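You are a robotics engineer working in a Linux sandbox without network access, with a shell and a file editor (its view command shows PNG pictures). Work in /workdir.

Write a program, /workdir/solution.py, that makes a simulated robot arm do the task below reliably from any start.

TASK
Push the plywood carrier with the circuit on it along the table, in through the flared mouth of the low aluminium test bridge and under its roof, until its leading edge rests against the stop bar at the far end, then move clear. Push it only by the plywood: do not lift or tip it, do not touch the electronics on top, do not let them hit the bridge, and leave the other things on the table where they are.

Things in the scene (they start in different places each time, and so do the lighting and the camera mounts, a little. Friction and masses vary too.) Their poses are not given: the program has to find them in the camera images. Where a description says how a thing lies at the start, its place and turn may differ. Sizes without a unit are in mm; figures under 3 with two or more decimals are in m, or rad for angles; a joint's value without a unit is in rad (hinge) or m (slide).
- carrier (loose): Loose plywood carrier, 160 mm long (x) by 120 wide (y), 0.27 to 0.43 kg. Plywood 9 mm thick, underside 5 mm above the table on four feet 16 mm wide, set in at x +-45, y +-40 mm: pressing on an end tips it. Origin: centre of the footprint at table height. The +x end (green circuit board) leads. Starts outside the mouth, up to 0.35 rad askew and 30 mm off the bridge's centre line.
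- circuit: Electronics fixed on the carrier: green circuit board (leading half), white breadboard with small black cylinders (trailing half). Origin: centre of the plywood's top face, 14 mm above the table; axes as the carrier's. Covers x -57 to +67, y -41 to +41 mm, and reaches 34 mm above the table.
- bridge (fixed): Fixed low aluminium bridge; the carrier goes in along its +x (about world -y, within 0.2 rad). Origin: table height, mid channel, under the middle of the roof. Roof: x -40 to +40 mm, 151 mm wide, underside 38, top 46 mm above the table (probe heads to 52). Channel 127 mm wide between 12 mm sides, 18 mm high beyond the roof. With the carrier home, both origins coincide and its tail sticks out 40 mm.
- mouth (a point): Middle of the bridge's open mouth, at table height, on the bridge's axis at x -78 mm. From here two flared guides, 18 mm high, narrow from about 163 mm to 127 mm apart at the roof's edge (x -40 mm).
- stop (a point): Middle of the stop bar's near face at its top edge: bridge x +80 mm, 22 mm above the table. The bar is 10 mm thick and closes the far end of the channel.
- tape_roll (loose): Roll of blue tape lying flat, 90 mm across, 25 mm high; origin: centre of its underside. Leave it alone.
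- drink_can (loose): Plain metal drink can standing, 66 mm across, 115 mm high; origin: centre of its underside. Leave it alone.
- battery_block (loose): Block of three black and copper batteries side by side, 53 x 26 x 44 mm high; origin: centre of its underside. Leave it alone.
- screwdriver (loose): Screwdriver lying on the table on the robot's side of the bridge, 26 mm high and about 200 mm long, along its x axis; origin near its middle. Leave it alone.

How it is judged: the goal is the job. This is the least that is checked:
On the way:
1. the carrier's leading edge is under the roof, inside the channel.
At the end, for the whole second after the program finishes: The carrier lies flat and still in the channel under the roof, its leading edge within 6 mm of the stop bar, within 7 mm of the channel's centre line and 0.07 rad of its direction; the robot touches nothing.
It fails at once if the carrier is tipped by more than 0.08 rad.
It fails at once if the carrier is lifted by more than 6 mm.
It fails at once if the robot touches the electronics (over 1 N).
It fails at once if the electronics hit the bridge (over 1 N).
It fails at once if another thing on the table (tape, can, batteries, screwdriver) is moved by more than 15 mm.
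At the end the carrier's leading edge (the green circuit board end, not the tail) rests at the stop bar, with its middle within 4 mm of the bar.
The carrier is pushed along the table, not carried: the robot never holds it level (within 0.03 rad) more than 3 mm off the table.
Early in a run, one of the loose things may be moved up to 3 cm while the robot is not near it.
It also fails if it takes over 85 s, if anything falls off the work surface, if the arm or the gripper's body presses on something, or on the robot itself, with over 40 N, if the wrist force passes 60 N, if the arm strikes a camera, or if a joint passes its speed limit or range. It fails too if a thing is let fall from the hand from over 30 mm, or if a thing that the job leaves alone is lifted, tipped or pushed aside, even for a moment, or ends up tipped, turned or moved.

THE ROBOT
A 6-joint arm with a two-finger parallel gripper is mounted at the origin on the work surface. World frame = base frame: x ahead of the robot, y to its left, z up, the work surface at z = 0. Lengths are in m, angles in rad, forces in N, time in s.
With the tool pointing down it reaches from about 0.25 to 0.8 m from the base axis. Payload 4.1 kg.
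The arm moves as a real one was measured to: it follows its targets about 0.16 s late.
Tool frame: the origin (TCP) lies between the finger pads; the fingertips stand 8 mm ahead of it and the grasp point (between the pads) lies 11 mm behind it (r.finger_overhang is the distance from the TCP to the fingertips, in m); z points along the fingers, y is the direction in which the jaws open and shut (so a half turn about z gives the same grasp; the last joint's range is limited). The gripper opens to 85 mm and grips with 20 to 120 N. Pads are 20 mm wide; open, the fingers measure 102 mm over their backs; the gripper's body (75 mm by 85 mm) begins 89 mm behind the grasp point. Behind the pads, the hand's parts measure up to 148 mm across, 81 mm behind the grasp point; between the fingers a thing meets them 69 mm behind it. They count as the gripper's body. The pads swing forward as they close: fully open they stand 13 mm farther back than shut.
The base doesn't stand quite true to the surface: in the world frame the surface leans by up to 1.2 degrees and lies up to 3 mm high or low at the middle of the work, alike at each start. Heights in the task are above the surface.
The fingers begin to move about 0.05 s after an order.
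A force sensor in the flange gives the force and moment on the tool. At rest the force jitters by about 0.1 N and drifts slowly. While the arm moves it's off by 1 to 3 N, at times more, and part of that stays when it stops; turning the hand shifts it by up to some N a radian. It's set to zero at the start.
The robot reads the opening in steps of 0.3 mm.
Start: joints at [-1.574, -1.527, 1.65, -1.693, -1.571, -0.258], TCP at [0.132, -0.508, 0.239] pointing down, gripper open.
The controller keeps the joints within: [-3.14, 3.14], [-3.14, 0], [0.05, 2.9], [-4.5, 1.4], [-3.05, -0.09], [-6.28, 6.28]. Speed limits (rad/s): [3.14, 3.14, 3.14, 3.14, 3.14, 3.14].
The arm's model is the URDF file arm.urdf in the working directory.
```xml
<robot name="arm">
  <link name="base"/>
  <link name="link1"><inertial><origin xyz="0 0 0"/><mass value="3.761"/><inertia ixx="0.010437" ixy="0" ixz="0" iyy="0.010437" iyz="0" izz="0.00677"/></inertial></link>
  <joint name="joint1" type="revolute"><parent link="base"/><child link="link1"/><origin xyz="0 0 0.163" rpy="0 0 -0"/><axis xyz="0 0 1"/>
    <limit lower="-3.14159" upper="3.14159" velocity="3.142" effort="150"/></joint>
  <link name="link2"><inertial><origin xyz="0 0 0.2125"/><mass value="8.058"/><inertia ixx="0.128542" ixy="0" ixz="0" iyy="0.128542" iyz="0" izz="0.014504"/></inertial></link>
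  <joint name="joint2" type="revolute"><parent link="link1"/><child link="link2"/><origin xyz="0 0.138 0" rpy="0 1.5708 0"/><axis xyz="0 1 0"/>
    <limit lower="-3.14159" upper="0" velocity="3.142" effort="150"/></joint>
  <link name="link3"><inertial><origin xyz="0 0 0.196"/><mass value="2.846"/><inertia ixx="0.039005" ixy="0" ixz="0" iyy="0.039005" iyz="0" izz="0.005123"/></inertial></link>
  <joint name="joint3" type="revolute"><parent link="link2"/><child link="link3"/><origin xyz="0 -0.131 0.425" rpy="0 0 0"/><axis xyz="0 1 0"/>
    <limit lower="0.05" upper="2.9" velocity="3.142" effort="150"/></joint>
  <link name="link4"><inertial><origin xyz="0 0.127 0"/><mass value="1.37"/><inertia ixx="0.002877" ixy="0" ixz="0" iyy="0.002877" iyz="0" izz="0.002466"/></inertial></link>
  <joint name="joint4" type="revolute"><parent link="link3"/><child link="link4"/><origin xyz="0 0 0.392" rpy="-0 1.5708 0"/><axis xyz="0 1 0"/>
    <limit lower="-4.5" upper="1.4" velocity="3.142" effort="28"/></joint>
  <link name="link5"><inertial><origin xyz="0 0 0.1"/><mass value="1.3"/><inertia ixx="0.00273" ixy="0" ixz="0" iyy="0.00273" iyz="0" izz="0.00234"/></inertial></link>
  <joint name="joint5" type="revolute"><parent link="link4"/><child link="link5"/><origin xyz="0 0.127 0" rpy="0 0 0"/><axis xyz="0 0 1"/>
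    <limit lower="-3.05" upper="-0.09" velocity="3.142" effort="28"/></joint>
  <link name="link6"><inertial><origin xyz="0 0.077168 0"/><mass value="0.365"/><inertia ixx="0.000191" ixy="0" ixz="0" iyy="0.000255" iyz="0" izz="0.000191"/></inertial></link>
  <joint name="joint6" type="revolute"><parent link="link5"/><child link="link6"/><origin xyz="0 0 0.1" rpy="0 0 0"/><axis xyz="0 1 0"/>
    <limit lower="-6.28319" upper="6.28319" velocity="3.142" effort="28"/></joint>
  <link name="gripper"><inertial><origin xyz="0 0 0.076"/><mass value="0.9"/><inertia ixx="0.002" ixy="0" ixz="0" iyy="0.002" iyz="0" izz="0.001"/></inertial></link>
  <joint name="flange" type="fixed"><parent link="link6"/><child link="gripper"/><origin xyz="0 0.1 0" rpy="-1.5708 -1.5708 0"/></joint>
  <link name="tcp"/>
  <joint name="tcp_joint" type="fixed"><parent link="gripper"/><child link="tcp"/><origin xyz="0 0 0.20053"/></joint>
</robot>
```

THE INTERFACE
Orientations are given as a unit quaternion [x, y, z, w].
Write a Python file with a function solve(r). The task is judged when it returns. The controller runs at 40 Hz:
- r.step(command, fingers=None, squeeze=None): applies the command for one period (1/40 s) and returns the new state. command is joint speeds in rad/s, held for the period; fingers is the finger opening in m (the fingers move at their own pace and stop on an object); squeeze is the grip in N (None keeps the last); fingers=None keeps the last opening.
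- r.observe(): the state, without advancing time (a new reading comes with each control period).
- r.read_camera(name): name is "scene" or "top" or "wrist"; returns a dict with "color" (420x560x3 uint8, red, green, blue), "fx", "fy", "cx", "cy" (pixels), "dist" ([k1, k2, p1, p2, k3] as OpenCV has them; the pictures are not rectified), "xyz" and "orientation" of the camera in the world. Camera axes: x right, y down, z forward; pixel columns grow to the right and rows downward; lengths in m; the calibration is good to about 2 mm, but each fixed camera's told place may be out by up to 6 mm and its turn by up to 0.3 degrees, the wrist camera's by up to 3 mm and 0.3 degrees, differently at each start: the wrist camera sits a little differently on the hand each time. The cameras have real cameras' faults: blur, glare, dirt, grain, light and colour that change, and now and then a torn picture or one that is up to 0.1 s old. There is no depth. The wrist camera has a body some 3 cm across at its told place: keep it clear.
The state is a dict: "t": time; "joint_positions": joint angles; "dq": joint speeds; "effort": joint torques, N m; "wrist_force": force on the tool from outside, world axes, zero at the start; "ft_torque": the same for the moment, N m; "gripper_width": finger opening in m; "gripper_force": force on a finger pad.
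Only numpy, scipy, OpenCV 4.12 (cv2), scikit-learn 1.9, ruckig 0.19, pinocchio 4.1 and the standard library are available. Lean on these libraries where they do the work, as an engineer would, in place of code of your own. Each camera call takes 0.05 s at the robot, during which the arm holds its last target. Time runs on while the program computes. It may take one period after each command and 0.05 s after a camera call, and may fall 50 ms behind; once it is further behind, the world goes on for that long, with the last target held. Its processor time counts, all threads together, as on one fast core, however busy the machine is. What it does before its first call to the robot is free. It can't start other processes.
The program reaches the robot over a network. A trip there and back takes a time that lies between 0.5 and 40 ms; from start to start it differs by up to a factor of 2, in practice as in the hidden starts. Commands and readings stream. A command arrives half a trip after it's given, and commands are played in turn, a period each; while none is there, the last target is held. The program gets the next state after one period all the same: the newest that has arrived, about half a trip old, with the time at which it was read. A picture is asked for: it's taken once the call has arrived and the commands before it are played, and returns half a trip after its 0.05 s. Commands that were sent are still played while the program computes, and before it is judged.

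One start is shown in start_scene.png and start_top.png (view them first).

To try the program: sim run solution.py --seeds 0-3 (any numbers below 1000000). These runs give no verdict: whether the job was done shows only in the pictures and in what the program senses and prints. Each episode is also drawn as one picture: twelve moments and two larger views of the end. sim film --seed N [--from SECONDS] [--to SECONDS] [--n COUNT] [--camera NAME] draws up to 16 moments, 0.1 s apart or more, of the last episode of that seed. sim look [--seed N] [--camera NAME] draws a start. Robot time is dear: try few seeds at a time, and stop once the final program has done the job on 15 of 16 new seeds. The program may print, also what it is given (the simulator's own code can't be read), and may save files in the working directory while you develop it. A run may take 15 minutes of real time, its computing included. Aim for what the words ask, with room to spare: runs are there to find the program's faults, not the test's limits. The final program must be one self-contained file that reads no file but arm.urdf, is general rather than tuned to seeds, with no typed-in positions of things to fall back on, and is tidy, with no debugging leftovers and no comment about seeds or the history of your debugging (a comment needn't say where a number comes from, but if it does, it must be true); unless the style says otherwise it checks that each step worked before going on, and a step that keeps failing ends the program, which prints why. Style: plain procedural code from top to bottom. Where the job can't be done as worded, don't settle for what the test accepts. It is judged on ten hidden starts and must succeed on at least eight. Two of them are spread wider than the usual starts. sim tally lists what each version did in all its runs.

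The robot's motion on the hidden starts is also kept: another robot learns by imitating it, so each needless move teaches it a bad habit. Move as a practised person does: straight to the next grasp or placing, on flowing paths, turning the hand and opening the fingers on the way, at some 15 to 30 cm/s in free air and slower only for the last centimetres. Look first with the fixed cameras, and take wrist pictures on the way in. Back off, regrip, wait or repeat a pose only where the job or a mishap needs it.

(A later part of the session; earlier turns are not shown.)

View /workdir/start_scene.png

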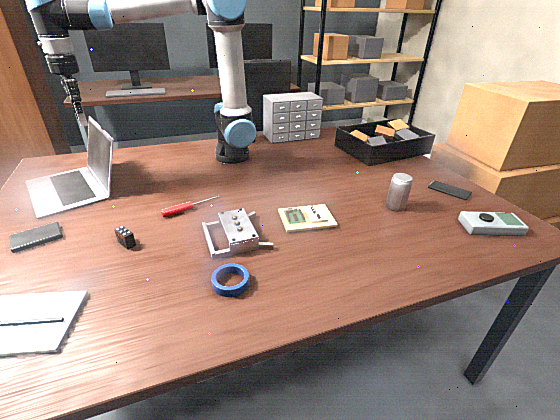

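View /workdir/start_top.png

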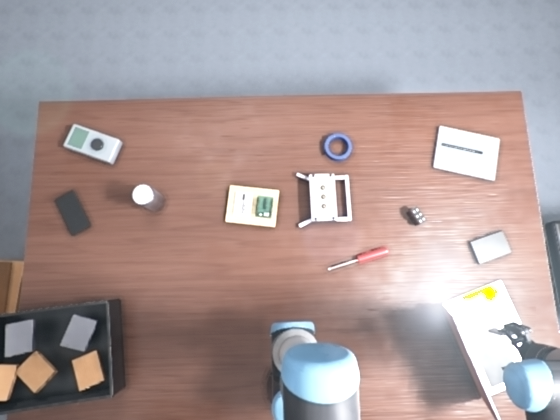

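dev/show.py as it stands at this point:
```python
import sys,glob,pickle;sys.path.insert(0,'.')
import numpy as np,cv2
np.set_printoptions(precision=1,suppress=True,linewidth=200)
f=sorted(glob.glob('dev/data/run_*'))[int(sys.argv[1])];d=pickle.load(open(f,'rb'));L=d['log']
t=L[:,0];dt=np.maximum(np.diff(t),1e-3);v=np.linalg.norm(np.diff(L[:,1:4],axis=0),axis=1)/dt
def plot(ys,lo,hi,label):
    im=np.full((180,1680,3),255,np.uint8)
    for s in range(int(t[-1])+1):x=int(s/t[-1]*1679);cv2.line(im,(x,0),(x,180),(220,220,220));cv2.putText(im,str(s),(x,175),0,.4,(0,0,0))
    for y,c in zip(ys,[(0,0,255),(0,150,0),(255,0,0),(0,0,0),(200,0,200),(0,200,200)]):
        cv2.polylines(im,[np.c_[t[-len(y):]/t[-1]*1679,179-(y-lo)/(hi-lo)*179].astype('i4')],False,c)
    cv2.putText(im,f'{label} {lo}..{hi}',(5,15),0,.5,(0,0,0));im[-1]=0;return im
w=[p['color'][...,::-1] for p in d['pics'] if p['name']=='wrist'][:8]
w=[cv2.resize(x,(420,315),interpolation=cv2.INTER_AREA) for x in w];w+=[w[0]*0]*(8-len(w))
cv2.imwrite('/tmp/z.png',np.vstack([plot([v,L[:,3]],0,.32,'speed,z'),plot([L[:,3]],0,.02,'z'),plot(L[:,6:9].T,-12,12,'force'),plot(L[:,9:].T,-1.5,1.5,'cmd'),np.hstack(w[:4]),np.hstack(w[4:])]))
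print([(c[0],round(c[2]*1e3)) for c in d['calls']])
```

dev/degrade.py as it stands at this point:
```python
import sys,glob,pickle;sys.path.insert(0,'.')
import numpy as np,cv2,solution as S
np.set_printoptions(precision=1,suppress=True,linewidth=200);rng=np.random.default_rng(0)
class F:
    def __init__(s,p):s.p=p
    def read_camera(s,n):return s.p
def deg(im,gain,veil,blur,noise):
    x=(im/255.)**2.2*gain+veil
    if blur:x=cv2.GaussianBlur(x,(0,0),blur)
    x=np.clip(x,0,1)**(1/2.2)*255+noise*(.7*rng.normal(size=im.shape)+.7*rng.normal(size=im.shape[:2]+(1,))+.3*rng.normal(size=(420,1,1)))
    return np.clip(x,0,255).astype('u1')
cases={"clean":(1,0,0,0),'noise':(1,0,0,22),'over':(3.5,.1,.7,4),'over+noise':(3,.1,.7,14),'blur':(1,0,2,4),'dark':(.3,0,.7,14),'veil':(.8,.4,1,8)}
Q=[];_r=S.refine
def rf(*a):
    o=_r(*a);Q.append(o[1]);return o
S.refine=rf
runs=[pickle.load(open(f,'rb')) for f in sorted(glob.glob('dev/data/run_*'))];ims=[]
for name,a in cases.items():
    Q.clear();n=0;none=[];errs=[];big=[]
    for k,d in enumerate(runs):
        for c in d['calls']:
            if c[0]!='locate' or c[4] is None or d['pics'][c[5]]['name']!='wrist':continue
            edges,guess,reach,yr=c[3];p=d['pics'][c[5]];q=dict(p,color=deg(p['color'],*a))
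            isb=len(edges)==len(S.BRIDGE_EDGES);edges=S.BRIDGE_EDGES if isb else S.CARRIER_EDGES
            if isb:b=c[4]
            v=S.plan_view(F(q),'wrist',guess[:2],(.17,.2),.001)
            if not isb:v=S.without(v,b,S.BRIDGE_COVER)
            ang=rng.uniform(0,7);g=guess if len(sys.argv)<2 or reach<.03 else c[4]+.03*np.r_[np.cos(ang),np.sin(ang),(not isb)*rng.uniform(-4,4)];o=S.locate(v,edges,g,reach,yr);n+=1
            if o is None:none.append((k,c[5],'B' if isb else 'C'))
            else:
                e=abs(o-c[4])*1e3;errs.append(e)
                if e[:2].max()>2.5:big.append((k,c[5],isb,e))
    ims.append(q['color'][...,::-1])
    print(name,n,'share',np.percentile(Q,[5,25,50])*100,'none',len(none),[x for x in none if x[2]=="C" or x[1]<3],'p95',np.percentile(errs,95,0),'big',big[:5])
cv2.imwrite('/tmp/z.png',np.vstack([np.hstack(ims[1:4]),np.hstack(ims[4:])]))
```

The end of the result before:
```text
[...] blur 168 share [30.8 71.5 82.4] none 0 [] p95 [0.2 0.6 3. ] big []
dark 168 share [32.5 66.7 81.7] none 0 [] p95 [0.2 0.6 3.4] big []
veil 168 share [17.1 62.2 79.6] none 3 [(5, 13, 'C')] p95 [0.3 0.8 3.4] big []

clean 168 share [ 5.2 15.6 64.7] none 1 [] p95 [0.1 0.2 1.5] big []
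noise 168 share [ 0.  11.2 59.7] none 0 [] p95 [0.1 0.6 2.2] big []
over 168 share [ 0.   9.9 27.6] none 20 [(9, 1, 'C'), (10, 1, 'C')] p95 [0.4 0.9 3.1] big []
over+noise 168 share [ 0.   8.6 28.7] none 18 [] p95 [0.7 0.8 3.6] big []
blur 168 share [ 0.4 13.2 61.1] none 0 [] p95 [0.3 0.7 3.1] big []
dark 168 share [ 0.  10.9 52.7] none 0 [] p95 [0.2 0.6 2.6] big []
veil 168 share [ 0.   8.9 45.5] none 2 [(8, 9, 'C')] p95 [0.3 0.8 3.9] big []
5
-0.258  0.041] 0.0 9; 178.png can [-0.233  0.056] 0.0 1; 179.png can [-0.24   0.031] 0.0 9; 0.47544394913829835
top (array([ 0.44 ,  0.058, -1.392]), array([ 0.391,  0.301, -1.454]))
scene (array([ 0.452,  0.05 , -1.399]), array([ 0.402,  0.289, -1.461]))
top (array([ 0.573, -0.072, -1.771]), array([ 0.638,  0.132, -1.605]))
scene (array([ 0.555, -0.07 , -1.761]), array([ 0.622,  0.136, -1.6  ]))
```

```bash
cd /workdir; cat solution.py dev/wrap.py > dev/traced.py; for s in 119 173; do sim run dev/traced.py --seeds $s; done; sed "s/sorted(glob.glob('dev\/data\/run_\*'))\]/sorted(glob.glob('dev\/data\/run_*'))[-2:]]/" dev/degrade.py > dev/deg2.py; python dev/deg2.py; python dev/show.py -1
```

View /tmp/z.png

```text
seed 119: ran (16.84 s, 0.17 s of it while the program computed)
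  peaks (forces smoothed over 0.04 s; joint_speed as a share of its limit): {'wrist_N': 10.54, 'joint_speed': 0.46}
  printed:
    0.23 survey [  660.5     7.3 -1714.2] rel [-216.9  -28.3 -336.2] discs 1 can [-194.7 -166.4]
    3.42 look_at_both [  663.5     6.1 -1709.1] rel [-214.9  -29.7 -335.8]
    3.73 look_at_both [  663.5     5.3 -1712. ] rel [-216.   -29.4 -334.7]
    3.73 plan_steering 0.88 strain [0.46 0.88]
    5.16 look_at_carrier rel [-215.2  -32.  -334.7] vs guess [ 1.4 -2.6  1.4]
    7.16 push_from_side [-210.3   -1.4   -5.8]
    9.43 look_at_carrier rel [-213.6   -0.7   -8.7] vs guess [-3.3  0.7 -2.9]
    9.43 plan_steering 0.03 strain [0.01 0.03]
    11.26 look_at_carrier rel [-165.4   -0.5   -1.9] vs guess [-2.9 -0.  -3.2]
    11.26 measure_slip [-4.9  0.2 -3.4]
    13.78 push_home [ 4.6 -0.3  0.5] True
    15.42 look_at_both [  663.      4.1 -1711.9] rel [-0.3 -0.3  0.4]
    15.54 look_at_both [  663.1     4.2 -1712.1] rel [-0.3 -0.3  0.7]
    The carrier is home: -0.3 mm along the channel, -0.3 mm across it, +0.001 rad askew.
seed 119 drawn, picture: /workdir/pics/film_18_119.png
1 run
seed 173: ran (12.43 s, 0.15 s of it while the program computed)
  peaks (forces smoothed over 0.04 s; joint_speed as a share of its limit): {'wrist_N': 12.33, 'joint_speed': 0.24}
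  printed:
    0.20 survey [  583.4     1.7 -1573.6] rel [-245.4    7.4 -191.4] discs 9 can [-192.2  -19.3]
    3.17 look_at_both [  586.4     6.6 -1566.8] rel [-240.7    6.2 -191.7]
    3.48 look_at_both [  586.6     6.4 -1569.3] rel [-243.6    7.2 -192.2]
    3.48 plan_steering 0.21 strain [0.08 0.21]
    4.71 look_at_carrier rel [-245.5    9.2 -197.4] vs guess [-2.2  1.2 -4. ]
    4.71 plan_steering 0.19 strain [0.07 0.19]
    7.01 look_at_carrier rel [-162.     1.2  -39.5] vs guess [-0.2  0.  -3.4]
    7.01 measure_slip [-2.1  0.5 -5.7]
    9.38 push_home [ 2.3 -0.5  0.4] True
    11.01 look_at_both [  586.      4.8 -1570.8] rel [-0.5 -0.4  1.7]
    11.13 look_at_both [  586.      4.9 -1571.3] rel [-0.4 -0.4  2.4]
    The carrier is home: -0.4 mm along the channel, -0.4 mm across it, +0.002 rad askew.
seed 173 drawn, picture: /workdir/pics/film_19_173.png
1 run
clean 21 share [61.2 80.3 83. ] none 0 [] p95 [0.1 0.  1. ] big []
noise 21 share [68.4 79.2 83. ] none 0 [] p95 [0.1 0.1 1. ] big []
over 21 share [54.7 61.4 69.6] none 0 [] p95 [0.5 0.7 3.1] big []
over+noise 21 share [59.9 64.5 70.9] none 0 [] p95 [0.4 0.6 3.3] big []
blur 21 share [64.5 77.6 82. ] none 0 [] p95 [0.4 0.7 2.4] big []
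dark 21 share [62.5 80.5 84.5] none 0 [] p95 [0.2 0.2 2.3] big []
veil 21 share [69.2 80.5 83.7] none 0 [] p95 [0.2 0.5 4.5] big []
[('locate', 311), ('locate', 26), ('survey', 605), ('locate', 25), ('locate', 55), ('look_at_both', 97), ('locate', 19), ('locate', 12), ('look_at_both', 40), ('plan_steering', 12), ('locate', 15), ('look_at_carrier', 31), ('plan_steering', 12), ('locate', 15), ('look_at_carrier', 29), ('measure_slip', 31), ('push_home', 223), ('locate', 17), ('locate', 15), ('look_at_both', 45), ('locate', 19), ('locate', 17), ('look_at_both', 56)]
```

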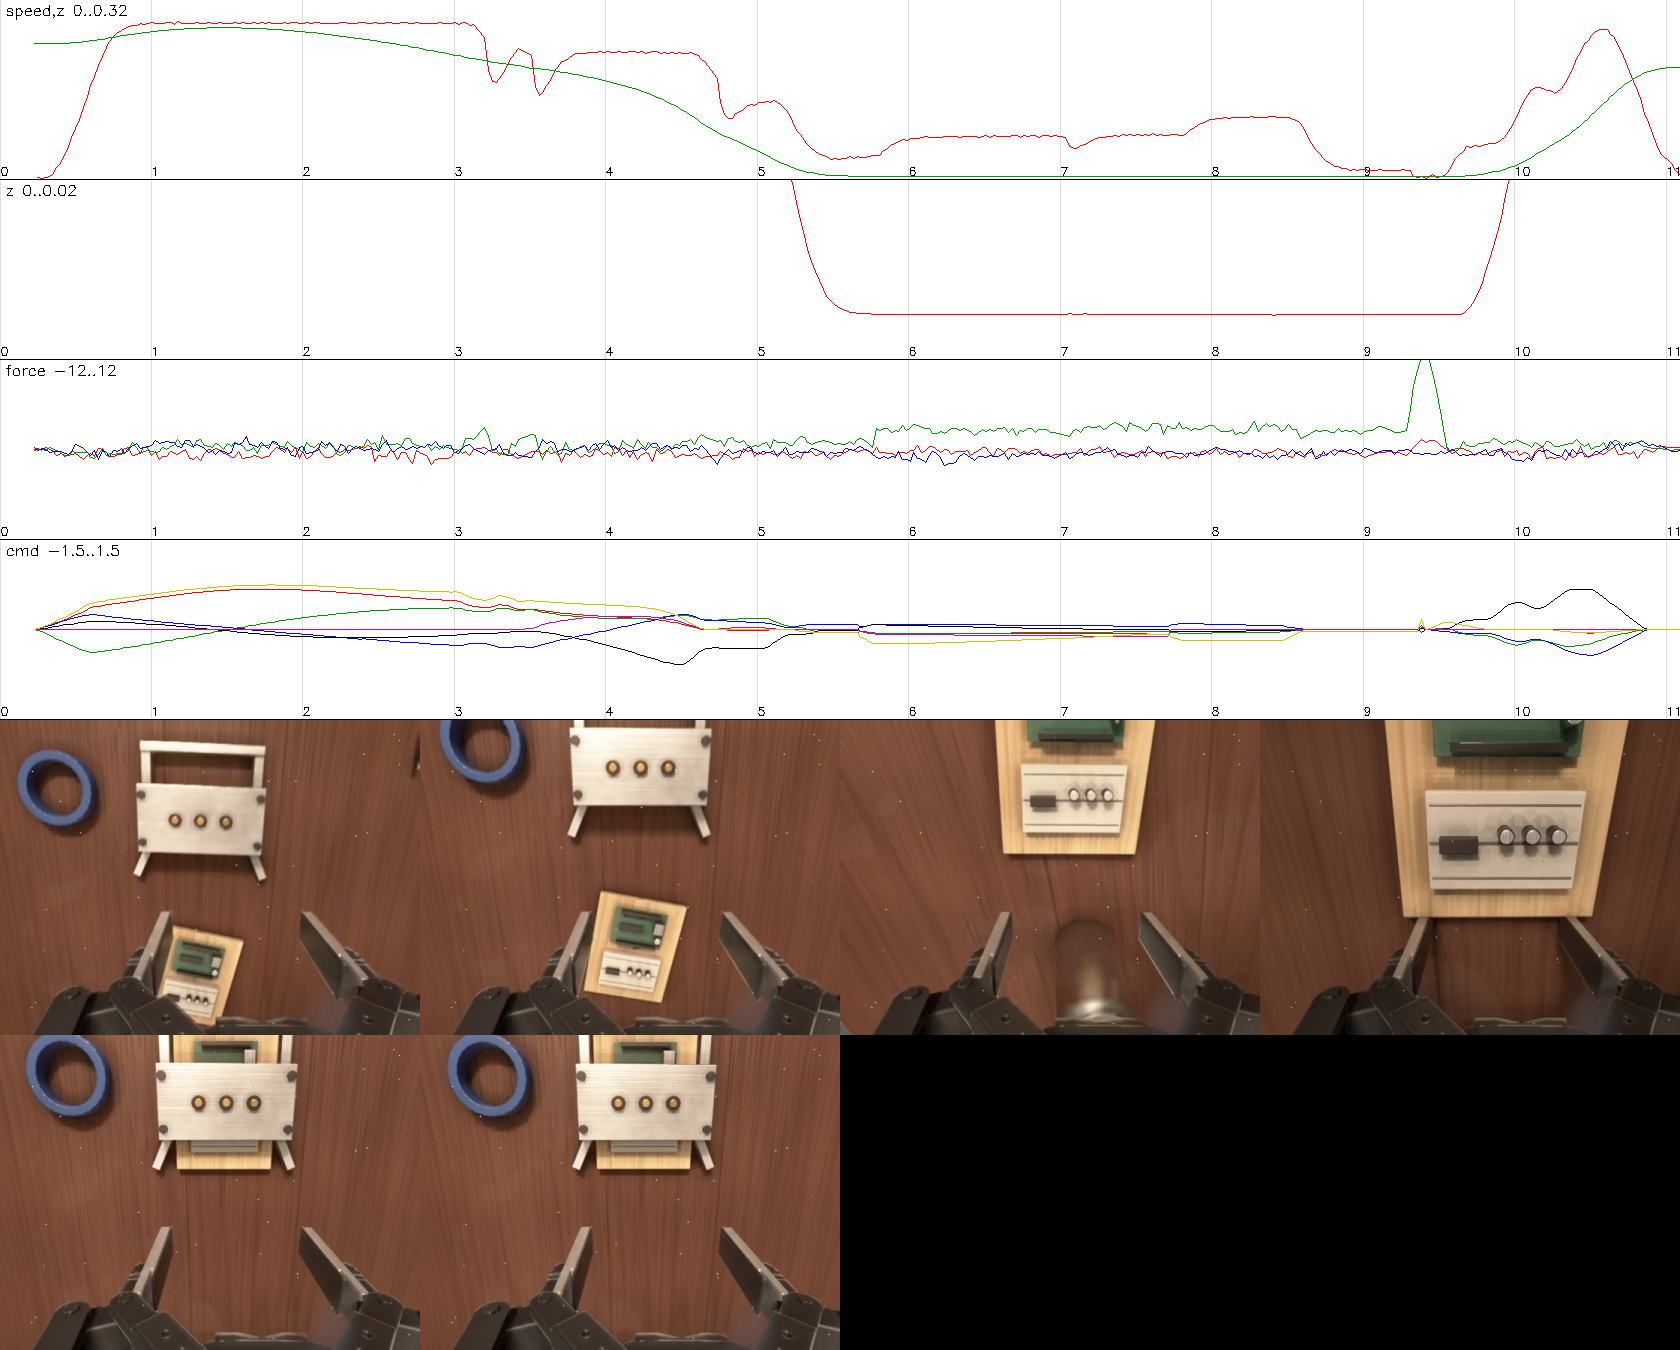

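```bash
cd /workdir; cat > dev/kin.py <<'E'
import sys;sys.path.insert(0,'.')
import numpy as np,solution as S,itertools,io,contextlib
np.set_printoptions(precision=3,suppress=True)
class R:
    def __init__(s):s.q=np.array([-1.574,-1.527,1.65,-1.693,-1.571,-.258]);s.L=[];s.V=[]
    def observe(s):return dict(joint_positions=s.q,wrist_force=np.zeros(3))
    def step(s,v):s.q=s.q+v/40;s.L.append(np.r_[S.hand_pose(s.q),s.q]);s.V.append(v);return s.observe()
S.measure_slip=lambda *a:np.zeros(3);D=np.empty((0,3));out=[]
for bx,by,ba,rel in itertools.product((.38,.70),(-.29,.07),(-.25,.25),([-.28,.04,-.45],[-.28,-.04,.45],[-.185,.04,.45],[-.185,-.04,-.45])):
    b=np.array([bx,by,ba-np.pi/2]);c=S.compose(b,rel);r=R();arm=S.start_arm(r);S.look_at_both=lambda *a:(b,c);S.look_at_carrier=lambda r,b,c,*a:c
    try:
        S.fly_in(r,arm,b,c)
        if S.plan_steering(b,c,D)[1]>S.EASY_STRAIN:
            f=S.outer_side(b,c);S.swing_down(r,arm,b,c,f,None);S.touch_down(r,arm,c,f,None);c=S.push_from_side(r,arm,b,c,f);S.lift_off(r,arm)
        S.swing_down(r,arm,b,c,0,None);p,k=S.plan_steering(b,c,D);S.touch_down(r,arm,c,0,None);S.push_home(r,arm,b,p);S.lift_off(r,arm);S.look_from_above(r,arm,b,c)
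    except RuntimeError as e:print(b,rel,S.hand_at(c,0)[:2],e);continue
    L=np.array(r.L);lap=(L[:,0]<.3)&(L[:,1]<-.36);out.append([abs(np.array(r.V)).max(),L[:,7].min(),L[lap,2].min(),k])
out=np.array(out);print('max joint speed, min q3, min z over laptop, strain\n',out.max(0),out.min(0))
E
python dev/kin.py; sim run solution.py --seeds 5000-5007
```

```text
[ 0.7   -0.29  -1.821] [-0.185, 0.04, 0.45] [ 0.765 -0.04 ] the hand's way leads out of the arm's reach
[ 0.7    0.07  -1.821] [-0.28, 0.04, -0.45] [0.86  0.393] the hand's way leads out of the arm's reach
[ 0.7    0.07  -1.821] [-0.185, 0.04, 0.45] [0.769 0.318] the hand's way leads out of the arm's reach
max joint speed, min q3, min z over laptop, strain
 [1.811 1.65  0.242 0.27 ] [0.662 0.426 0.241 0.032]
seed 5000: ran (11.92 s, 0.11 s of it while the program computed)
  peaks (forces smoothed over 0.04 s; joint_speed as a share of its limit): {'wrist_N': 13.12, 'joint_speed': 0.27}
  printed:
    The carrier is home: +0.4 mm along the channel, +0.2 mm across it, -0.004 rad askew.
seed 5001: ran (11.43 s, 0.15 s of it while the program computed)
  peaks (forces smoothed over 0.04 s; joint_speed as a share of its limit): {'wrist_N': 11.93, 'joint_speed': 0.23}
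  printed:
    The carrier is home: -0.0 mm along the channel, -0.1 mm across it, +0.001 rad askew.
seed 5002: ran (12.04 s)
  peaks (forces smoothed over 0.04 s; joint_speed as a share of its limit): {'wrist_N': 10.6, 'joint_speed': 0.26}
  printed:
    The carrier is home: +0.1 mm along the channel, +0.1 mm across it, +0.004 rad askew.
seed 5003: ran (11.79 s, 0.11 s of it while the program computed)
  peaks (forces smoothed over 0.04 s; joint_speed as a share of its limit): {'wrist_N': 12.83, 'joint_speed': 0.29}
  printed:
    The carrier is home: -0.2 mm along the channel, -0.5 mm across it, +0.001 rad askew.
seed 5004: ran (12.3 s, 0.12 s of it while the program computed)
  peaks (forces smoothed over 0.04 s; joint_speed as a share of its limit): {'wrist_N': 13.35, 'joint_speed': 0.23}
  printed:
    The carrier is home: -0.8 mm along the channel, +1.5 mm across it, +0.007 rad askew.
seed 5005: ran (11.32 s, 0.11 s of it while the program computed)
  peaks (forces smoothed over 0.04 s; joint_speed as a share of its limit): {'wrist_N': 12.94, 'joint_speed': 0.29}
  printed:
    The carrier is home: -0.5 mm along the channel, +0.6 mm across it, +0.004 rad askew.
seed 5006: ran (11.97 s, 0.1 s of it while the program computed)
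  peaks (forces smoothed over 0.04 s; joint_speed as a share of its limit): {'wrist_N': 12.41, 'joint_speed': 0.28}
  printed:
    The carrier is home: -0.6 mm along the channel, -0.1 mm across it, +0.002 rad askew.
seed 5007: ran (12.4 s, 0.14 s of it while the program computed)
  peaks (forces smoothed over 0.04 s; joint_speed as a share of its limit): {'wrist_N': 11.81, 'joint_speed': 0.24}
  printed:
    The carrier is home: -0.5 mm along the channel, +1.6 mm across it, +0.002 rad askew.
seed 5000 drawn, picture: /workdir/pics/film_27_5000.png
seed 5001 drawn, picture: /workdir/pics/film_27_5001.png
seed 5002 drawn, picture: /workdir/pics/film_27_5002.png
seed 5003 drawn, picture: /workdir/pics/film_27_5003.png
seed 5004 drawn, picture: /workdir/pics/film_27_5004.png
seed 5005 drawn, picture: /workdir/pics/film_27_5005.png
seed 5006 drawn, picture: /workdir/pics/film_27_5006.png
seed 5007 drawn, picture: /workdir/pics/film_27_5007.png
8 run
```

```bash
cd /workdir; sim run solution.py --seeds 5008-5015 | grep -v drawn; python - <<'E'
import cv2,glob,numpy as np
fs=sorted(glob.glob('pics/film_*_50[01]?.png'),key=lambda f:f[-8:]);print(len(fs))
ims=[]
for f in fs:
    a=cv2.imread(f);w=a[675:905,130:490].copy();cv2.putText(w,f[-8:-4],(3,222),0,.6,(0,255,255),2);ims.append(w)
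cv2.imwrite('/tmp/z.png',np.vstack([np.hstack(ims[i:i+4]) for i in range(0,16,4)]))
ims=[]
for f in fs:
    a=cv2.imread(f);s=a[50:190,50:260];e=a[500:640,950:1160]
    ims.append(cv2.resize(np.hstack([s,e]),None,fx=1.15,fy=1.15))
cv2.imwrite('/tmp/z2.png',np.vstack([np.hstack(ims[i:i+4]) for i in range(0,16,4)]))
E
sim tally | tail -25
```

View /tmp/z.png

View /tmp/z2.png

```text
seed 5008: ran (12.59 s, 0.21 s of it while the program computed)
  peaks (forces smoothed over 0.04 s; joint_speed as a share of its limit): {'wrist_N': 10.98, 'joint_speed': 0.22}
  printed:
    The carrier is home: -0.5 mm along the channel, -0.0 mm across it, +0.004 rad askew.
seed 5009: ran (11.72 s, 0.14 s of it while the program computed)
  peaks (forces smoothed over 0.04 s; joint_speed as a share of its limit): {'wrist_N': 12.73, 'joint_speed': 0.27}
  printed:
    The carrier is home: -0.2 mm along the channel, +0.0 mm across it, +0.003 rad askew.
seed 5010: ran (11.05 s, 0.14 s of it while the program computed)
  peaks (forces smoothed over 0.04 s; joint_speed as a share of its limit): {'wrist_N': 12.31, 'joint_speed': 0.26}
  printed:
    The carrier is home: -0.4 mm along the channel, -0.0 mm across it, +0.002 rad askew.
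seed 5011: ran (10.86 s, 0.14 s of it while the program computed)
  peaks (forces smoothed over 0.04 s; joint_speed as a share of its limit): {'wrist_N': 12.74, 'joint_speed': 0.28}
  printed:
    The carrier is home: -0.1 mm along the channel, +0.4 mm across it, +0.001 rad askew.
seed 5012: ran (12.5 s, 0.12 s of it while the program computed)
  peaks (forces smoothed over 0.04 s; joint_speed as a share of its limit): {'wrist_N': 12.06, 'joint_speed': 0.23}
  printed:
    The carrier is home: +0.2 mm along the channel, -0.2 mm across it, +0.003 rad askew.
seed 5013: ran (12.63 s, 0.07 s of it while the program computed)
  peaks (forces smoothed over 0.04 s; joint_speed as a share of its limit): {'wrist_N': 12.16, 'joint_speed': 0.23}
  printed:
    The carrier is home: +0.0 mm along the channel, +1.0 mm across it, +0.002 rad askew.
seed 5014: ran (11.22 s, 0.08 s of it while the program computed)
  peaks (forces smoothed over 0.04 s; joint_speed as a share of its limit): {'wrist_N': 14.56, 'joint_speed': 0.28}
  printed:
    The carrier is home: -0.2 mm along the channel, -0.2 mm across it, +0.003 rad askew.
seed 5015: ran (11.7 s, 0.21 s of it while the program computed)
  peaks (forces smoothed over 0.04 s; joint_speed as a share of its limit): {'wrist_N': 10.48, 'joint_speed': 0.23}
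  printed:
    The carrier is home: -0.7 mm along the channel, +0.4 mm across it, +0.004 rad askew.
8 run
16
versions 1-2: 3 runs
version 3, dev/explore2.py: 1 runs, on seeds 102; peak wrist force 8 N, highest fall 0 mm, largest shift of a thing to be left alone 0 mm
version 4, dev/traced.py: 1 runs, on seeds 158; peak wrist force 10 N, highest fall 0 mm, largest shift of a thing to be left alone 0 mm
version 5, dev/traced.py: 2 runs, on seeds 125,158; peak wrist force 12 N, highest fall 0 mm, largest shift of a thing to be left alone 0 mm
version 6, dev/fa.py: 1 runs, on seeds 10; peak wrist force 9 N, highest fall 0 mm, largest shift of a thing to be left alone 0 mm
version 7, dev/fb.py: 1 runs, on seeds 12; peak wrist force 37 N, highest fall 0 mm, largest shift of a thing to be left alone 0 mm
version 8, dev/fc.py: 1 runs, on seeds 139; peak wrist force 28 N, highest fall 0 mm, largest shift of a thing to be left alone 0 mm
version 9, dev/fa.py: 1 runs, on seeds 10; peak wrist force 15 N, highest fall 0 mm, largest shift of a thing to be left alone 0 mm
version 10, dev/fb.py: 1 runs, on seeds 12; peak wrist force 37 N, highest fall 0 mm, largest shift of a thing to be left alone 0 mm
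version 11, dev/fc.py: 1 runs, on seeds 139; peak wrist force 11 N, highest fall 0 mm, largest shift of a thing to be left alone 0 mm
version 12, dev/traced.py: 4 runs, on seeds 9,11,115,123; peak wrist force 15 N, highest fall 0 mm, largest shift of a thing to be left alone 0 mm
version 13, dev/traced.py: 2 runs, on seeds 119,173; peak wrist force 12 N, highest fall 0 mm, largest shift of a thing to be left alone 0 mm
version 14, solution.py as it stands: 16 runs, on seeds 5000-5015; peak wrist force 15 N, highest fall 0 mm, largest shift of a thing to be left alone 0 mm
```

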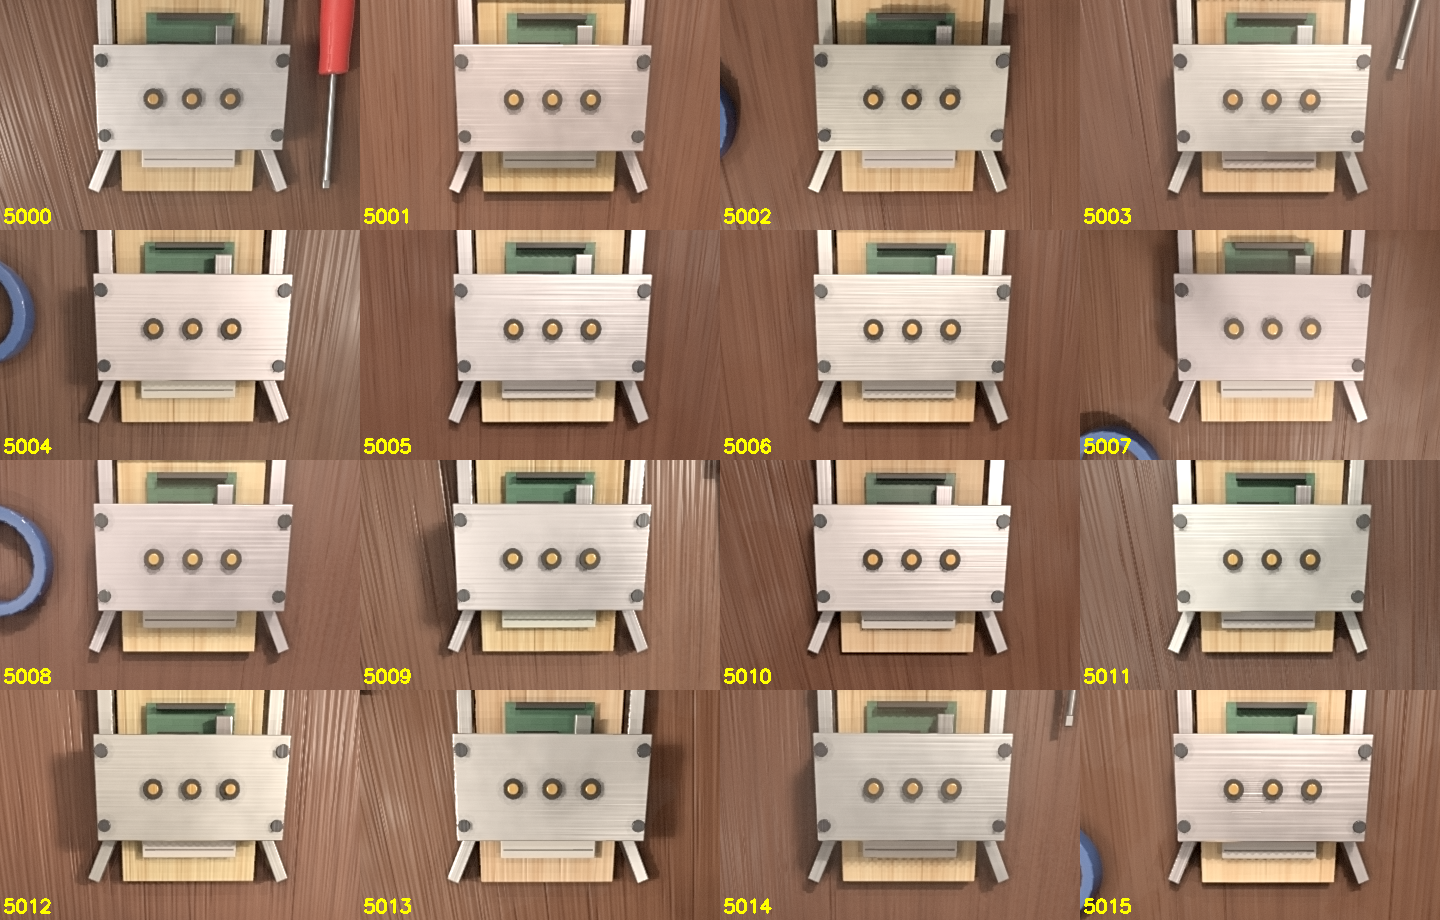

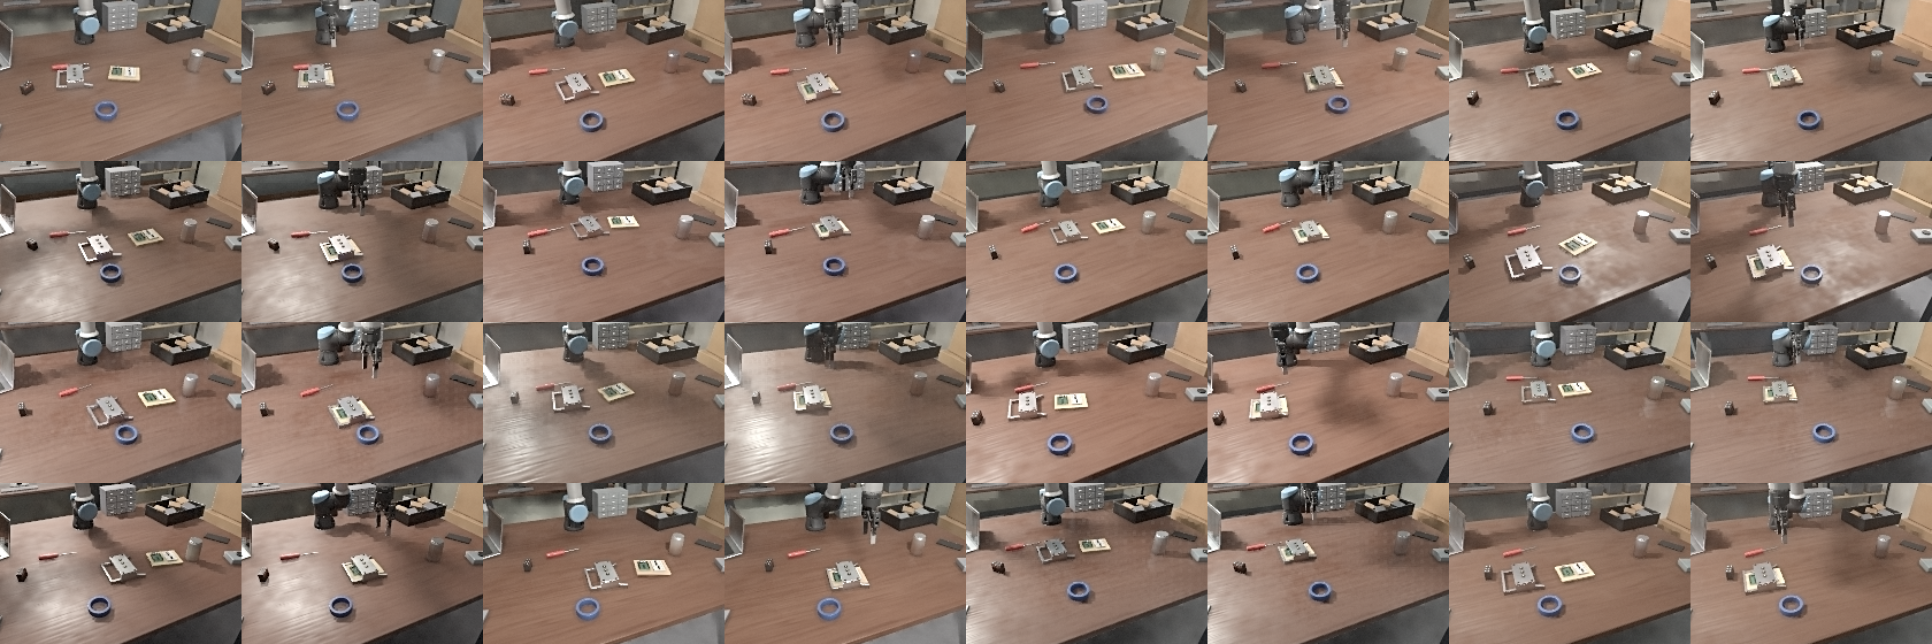

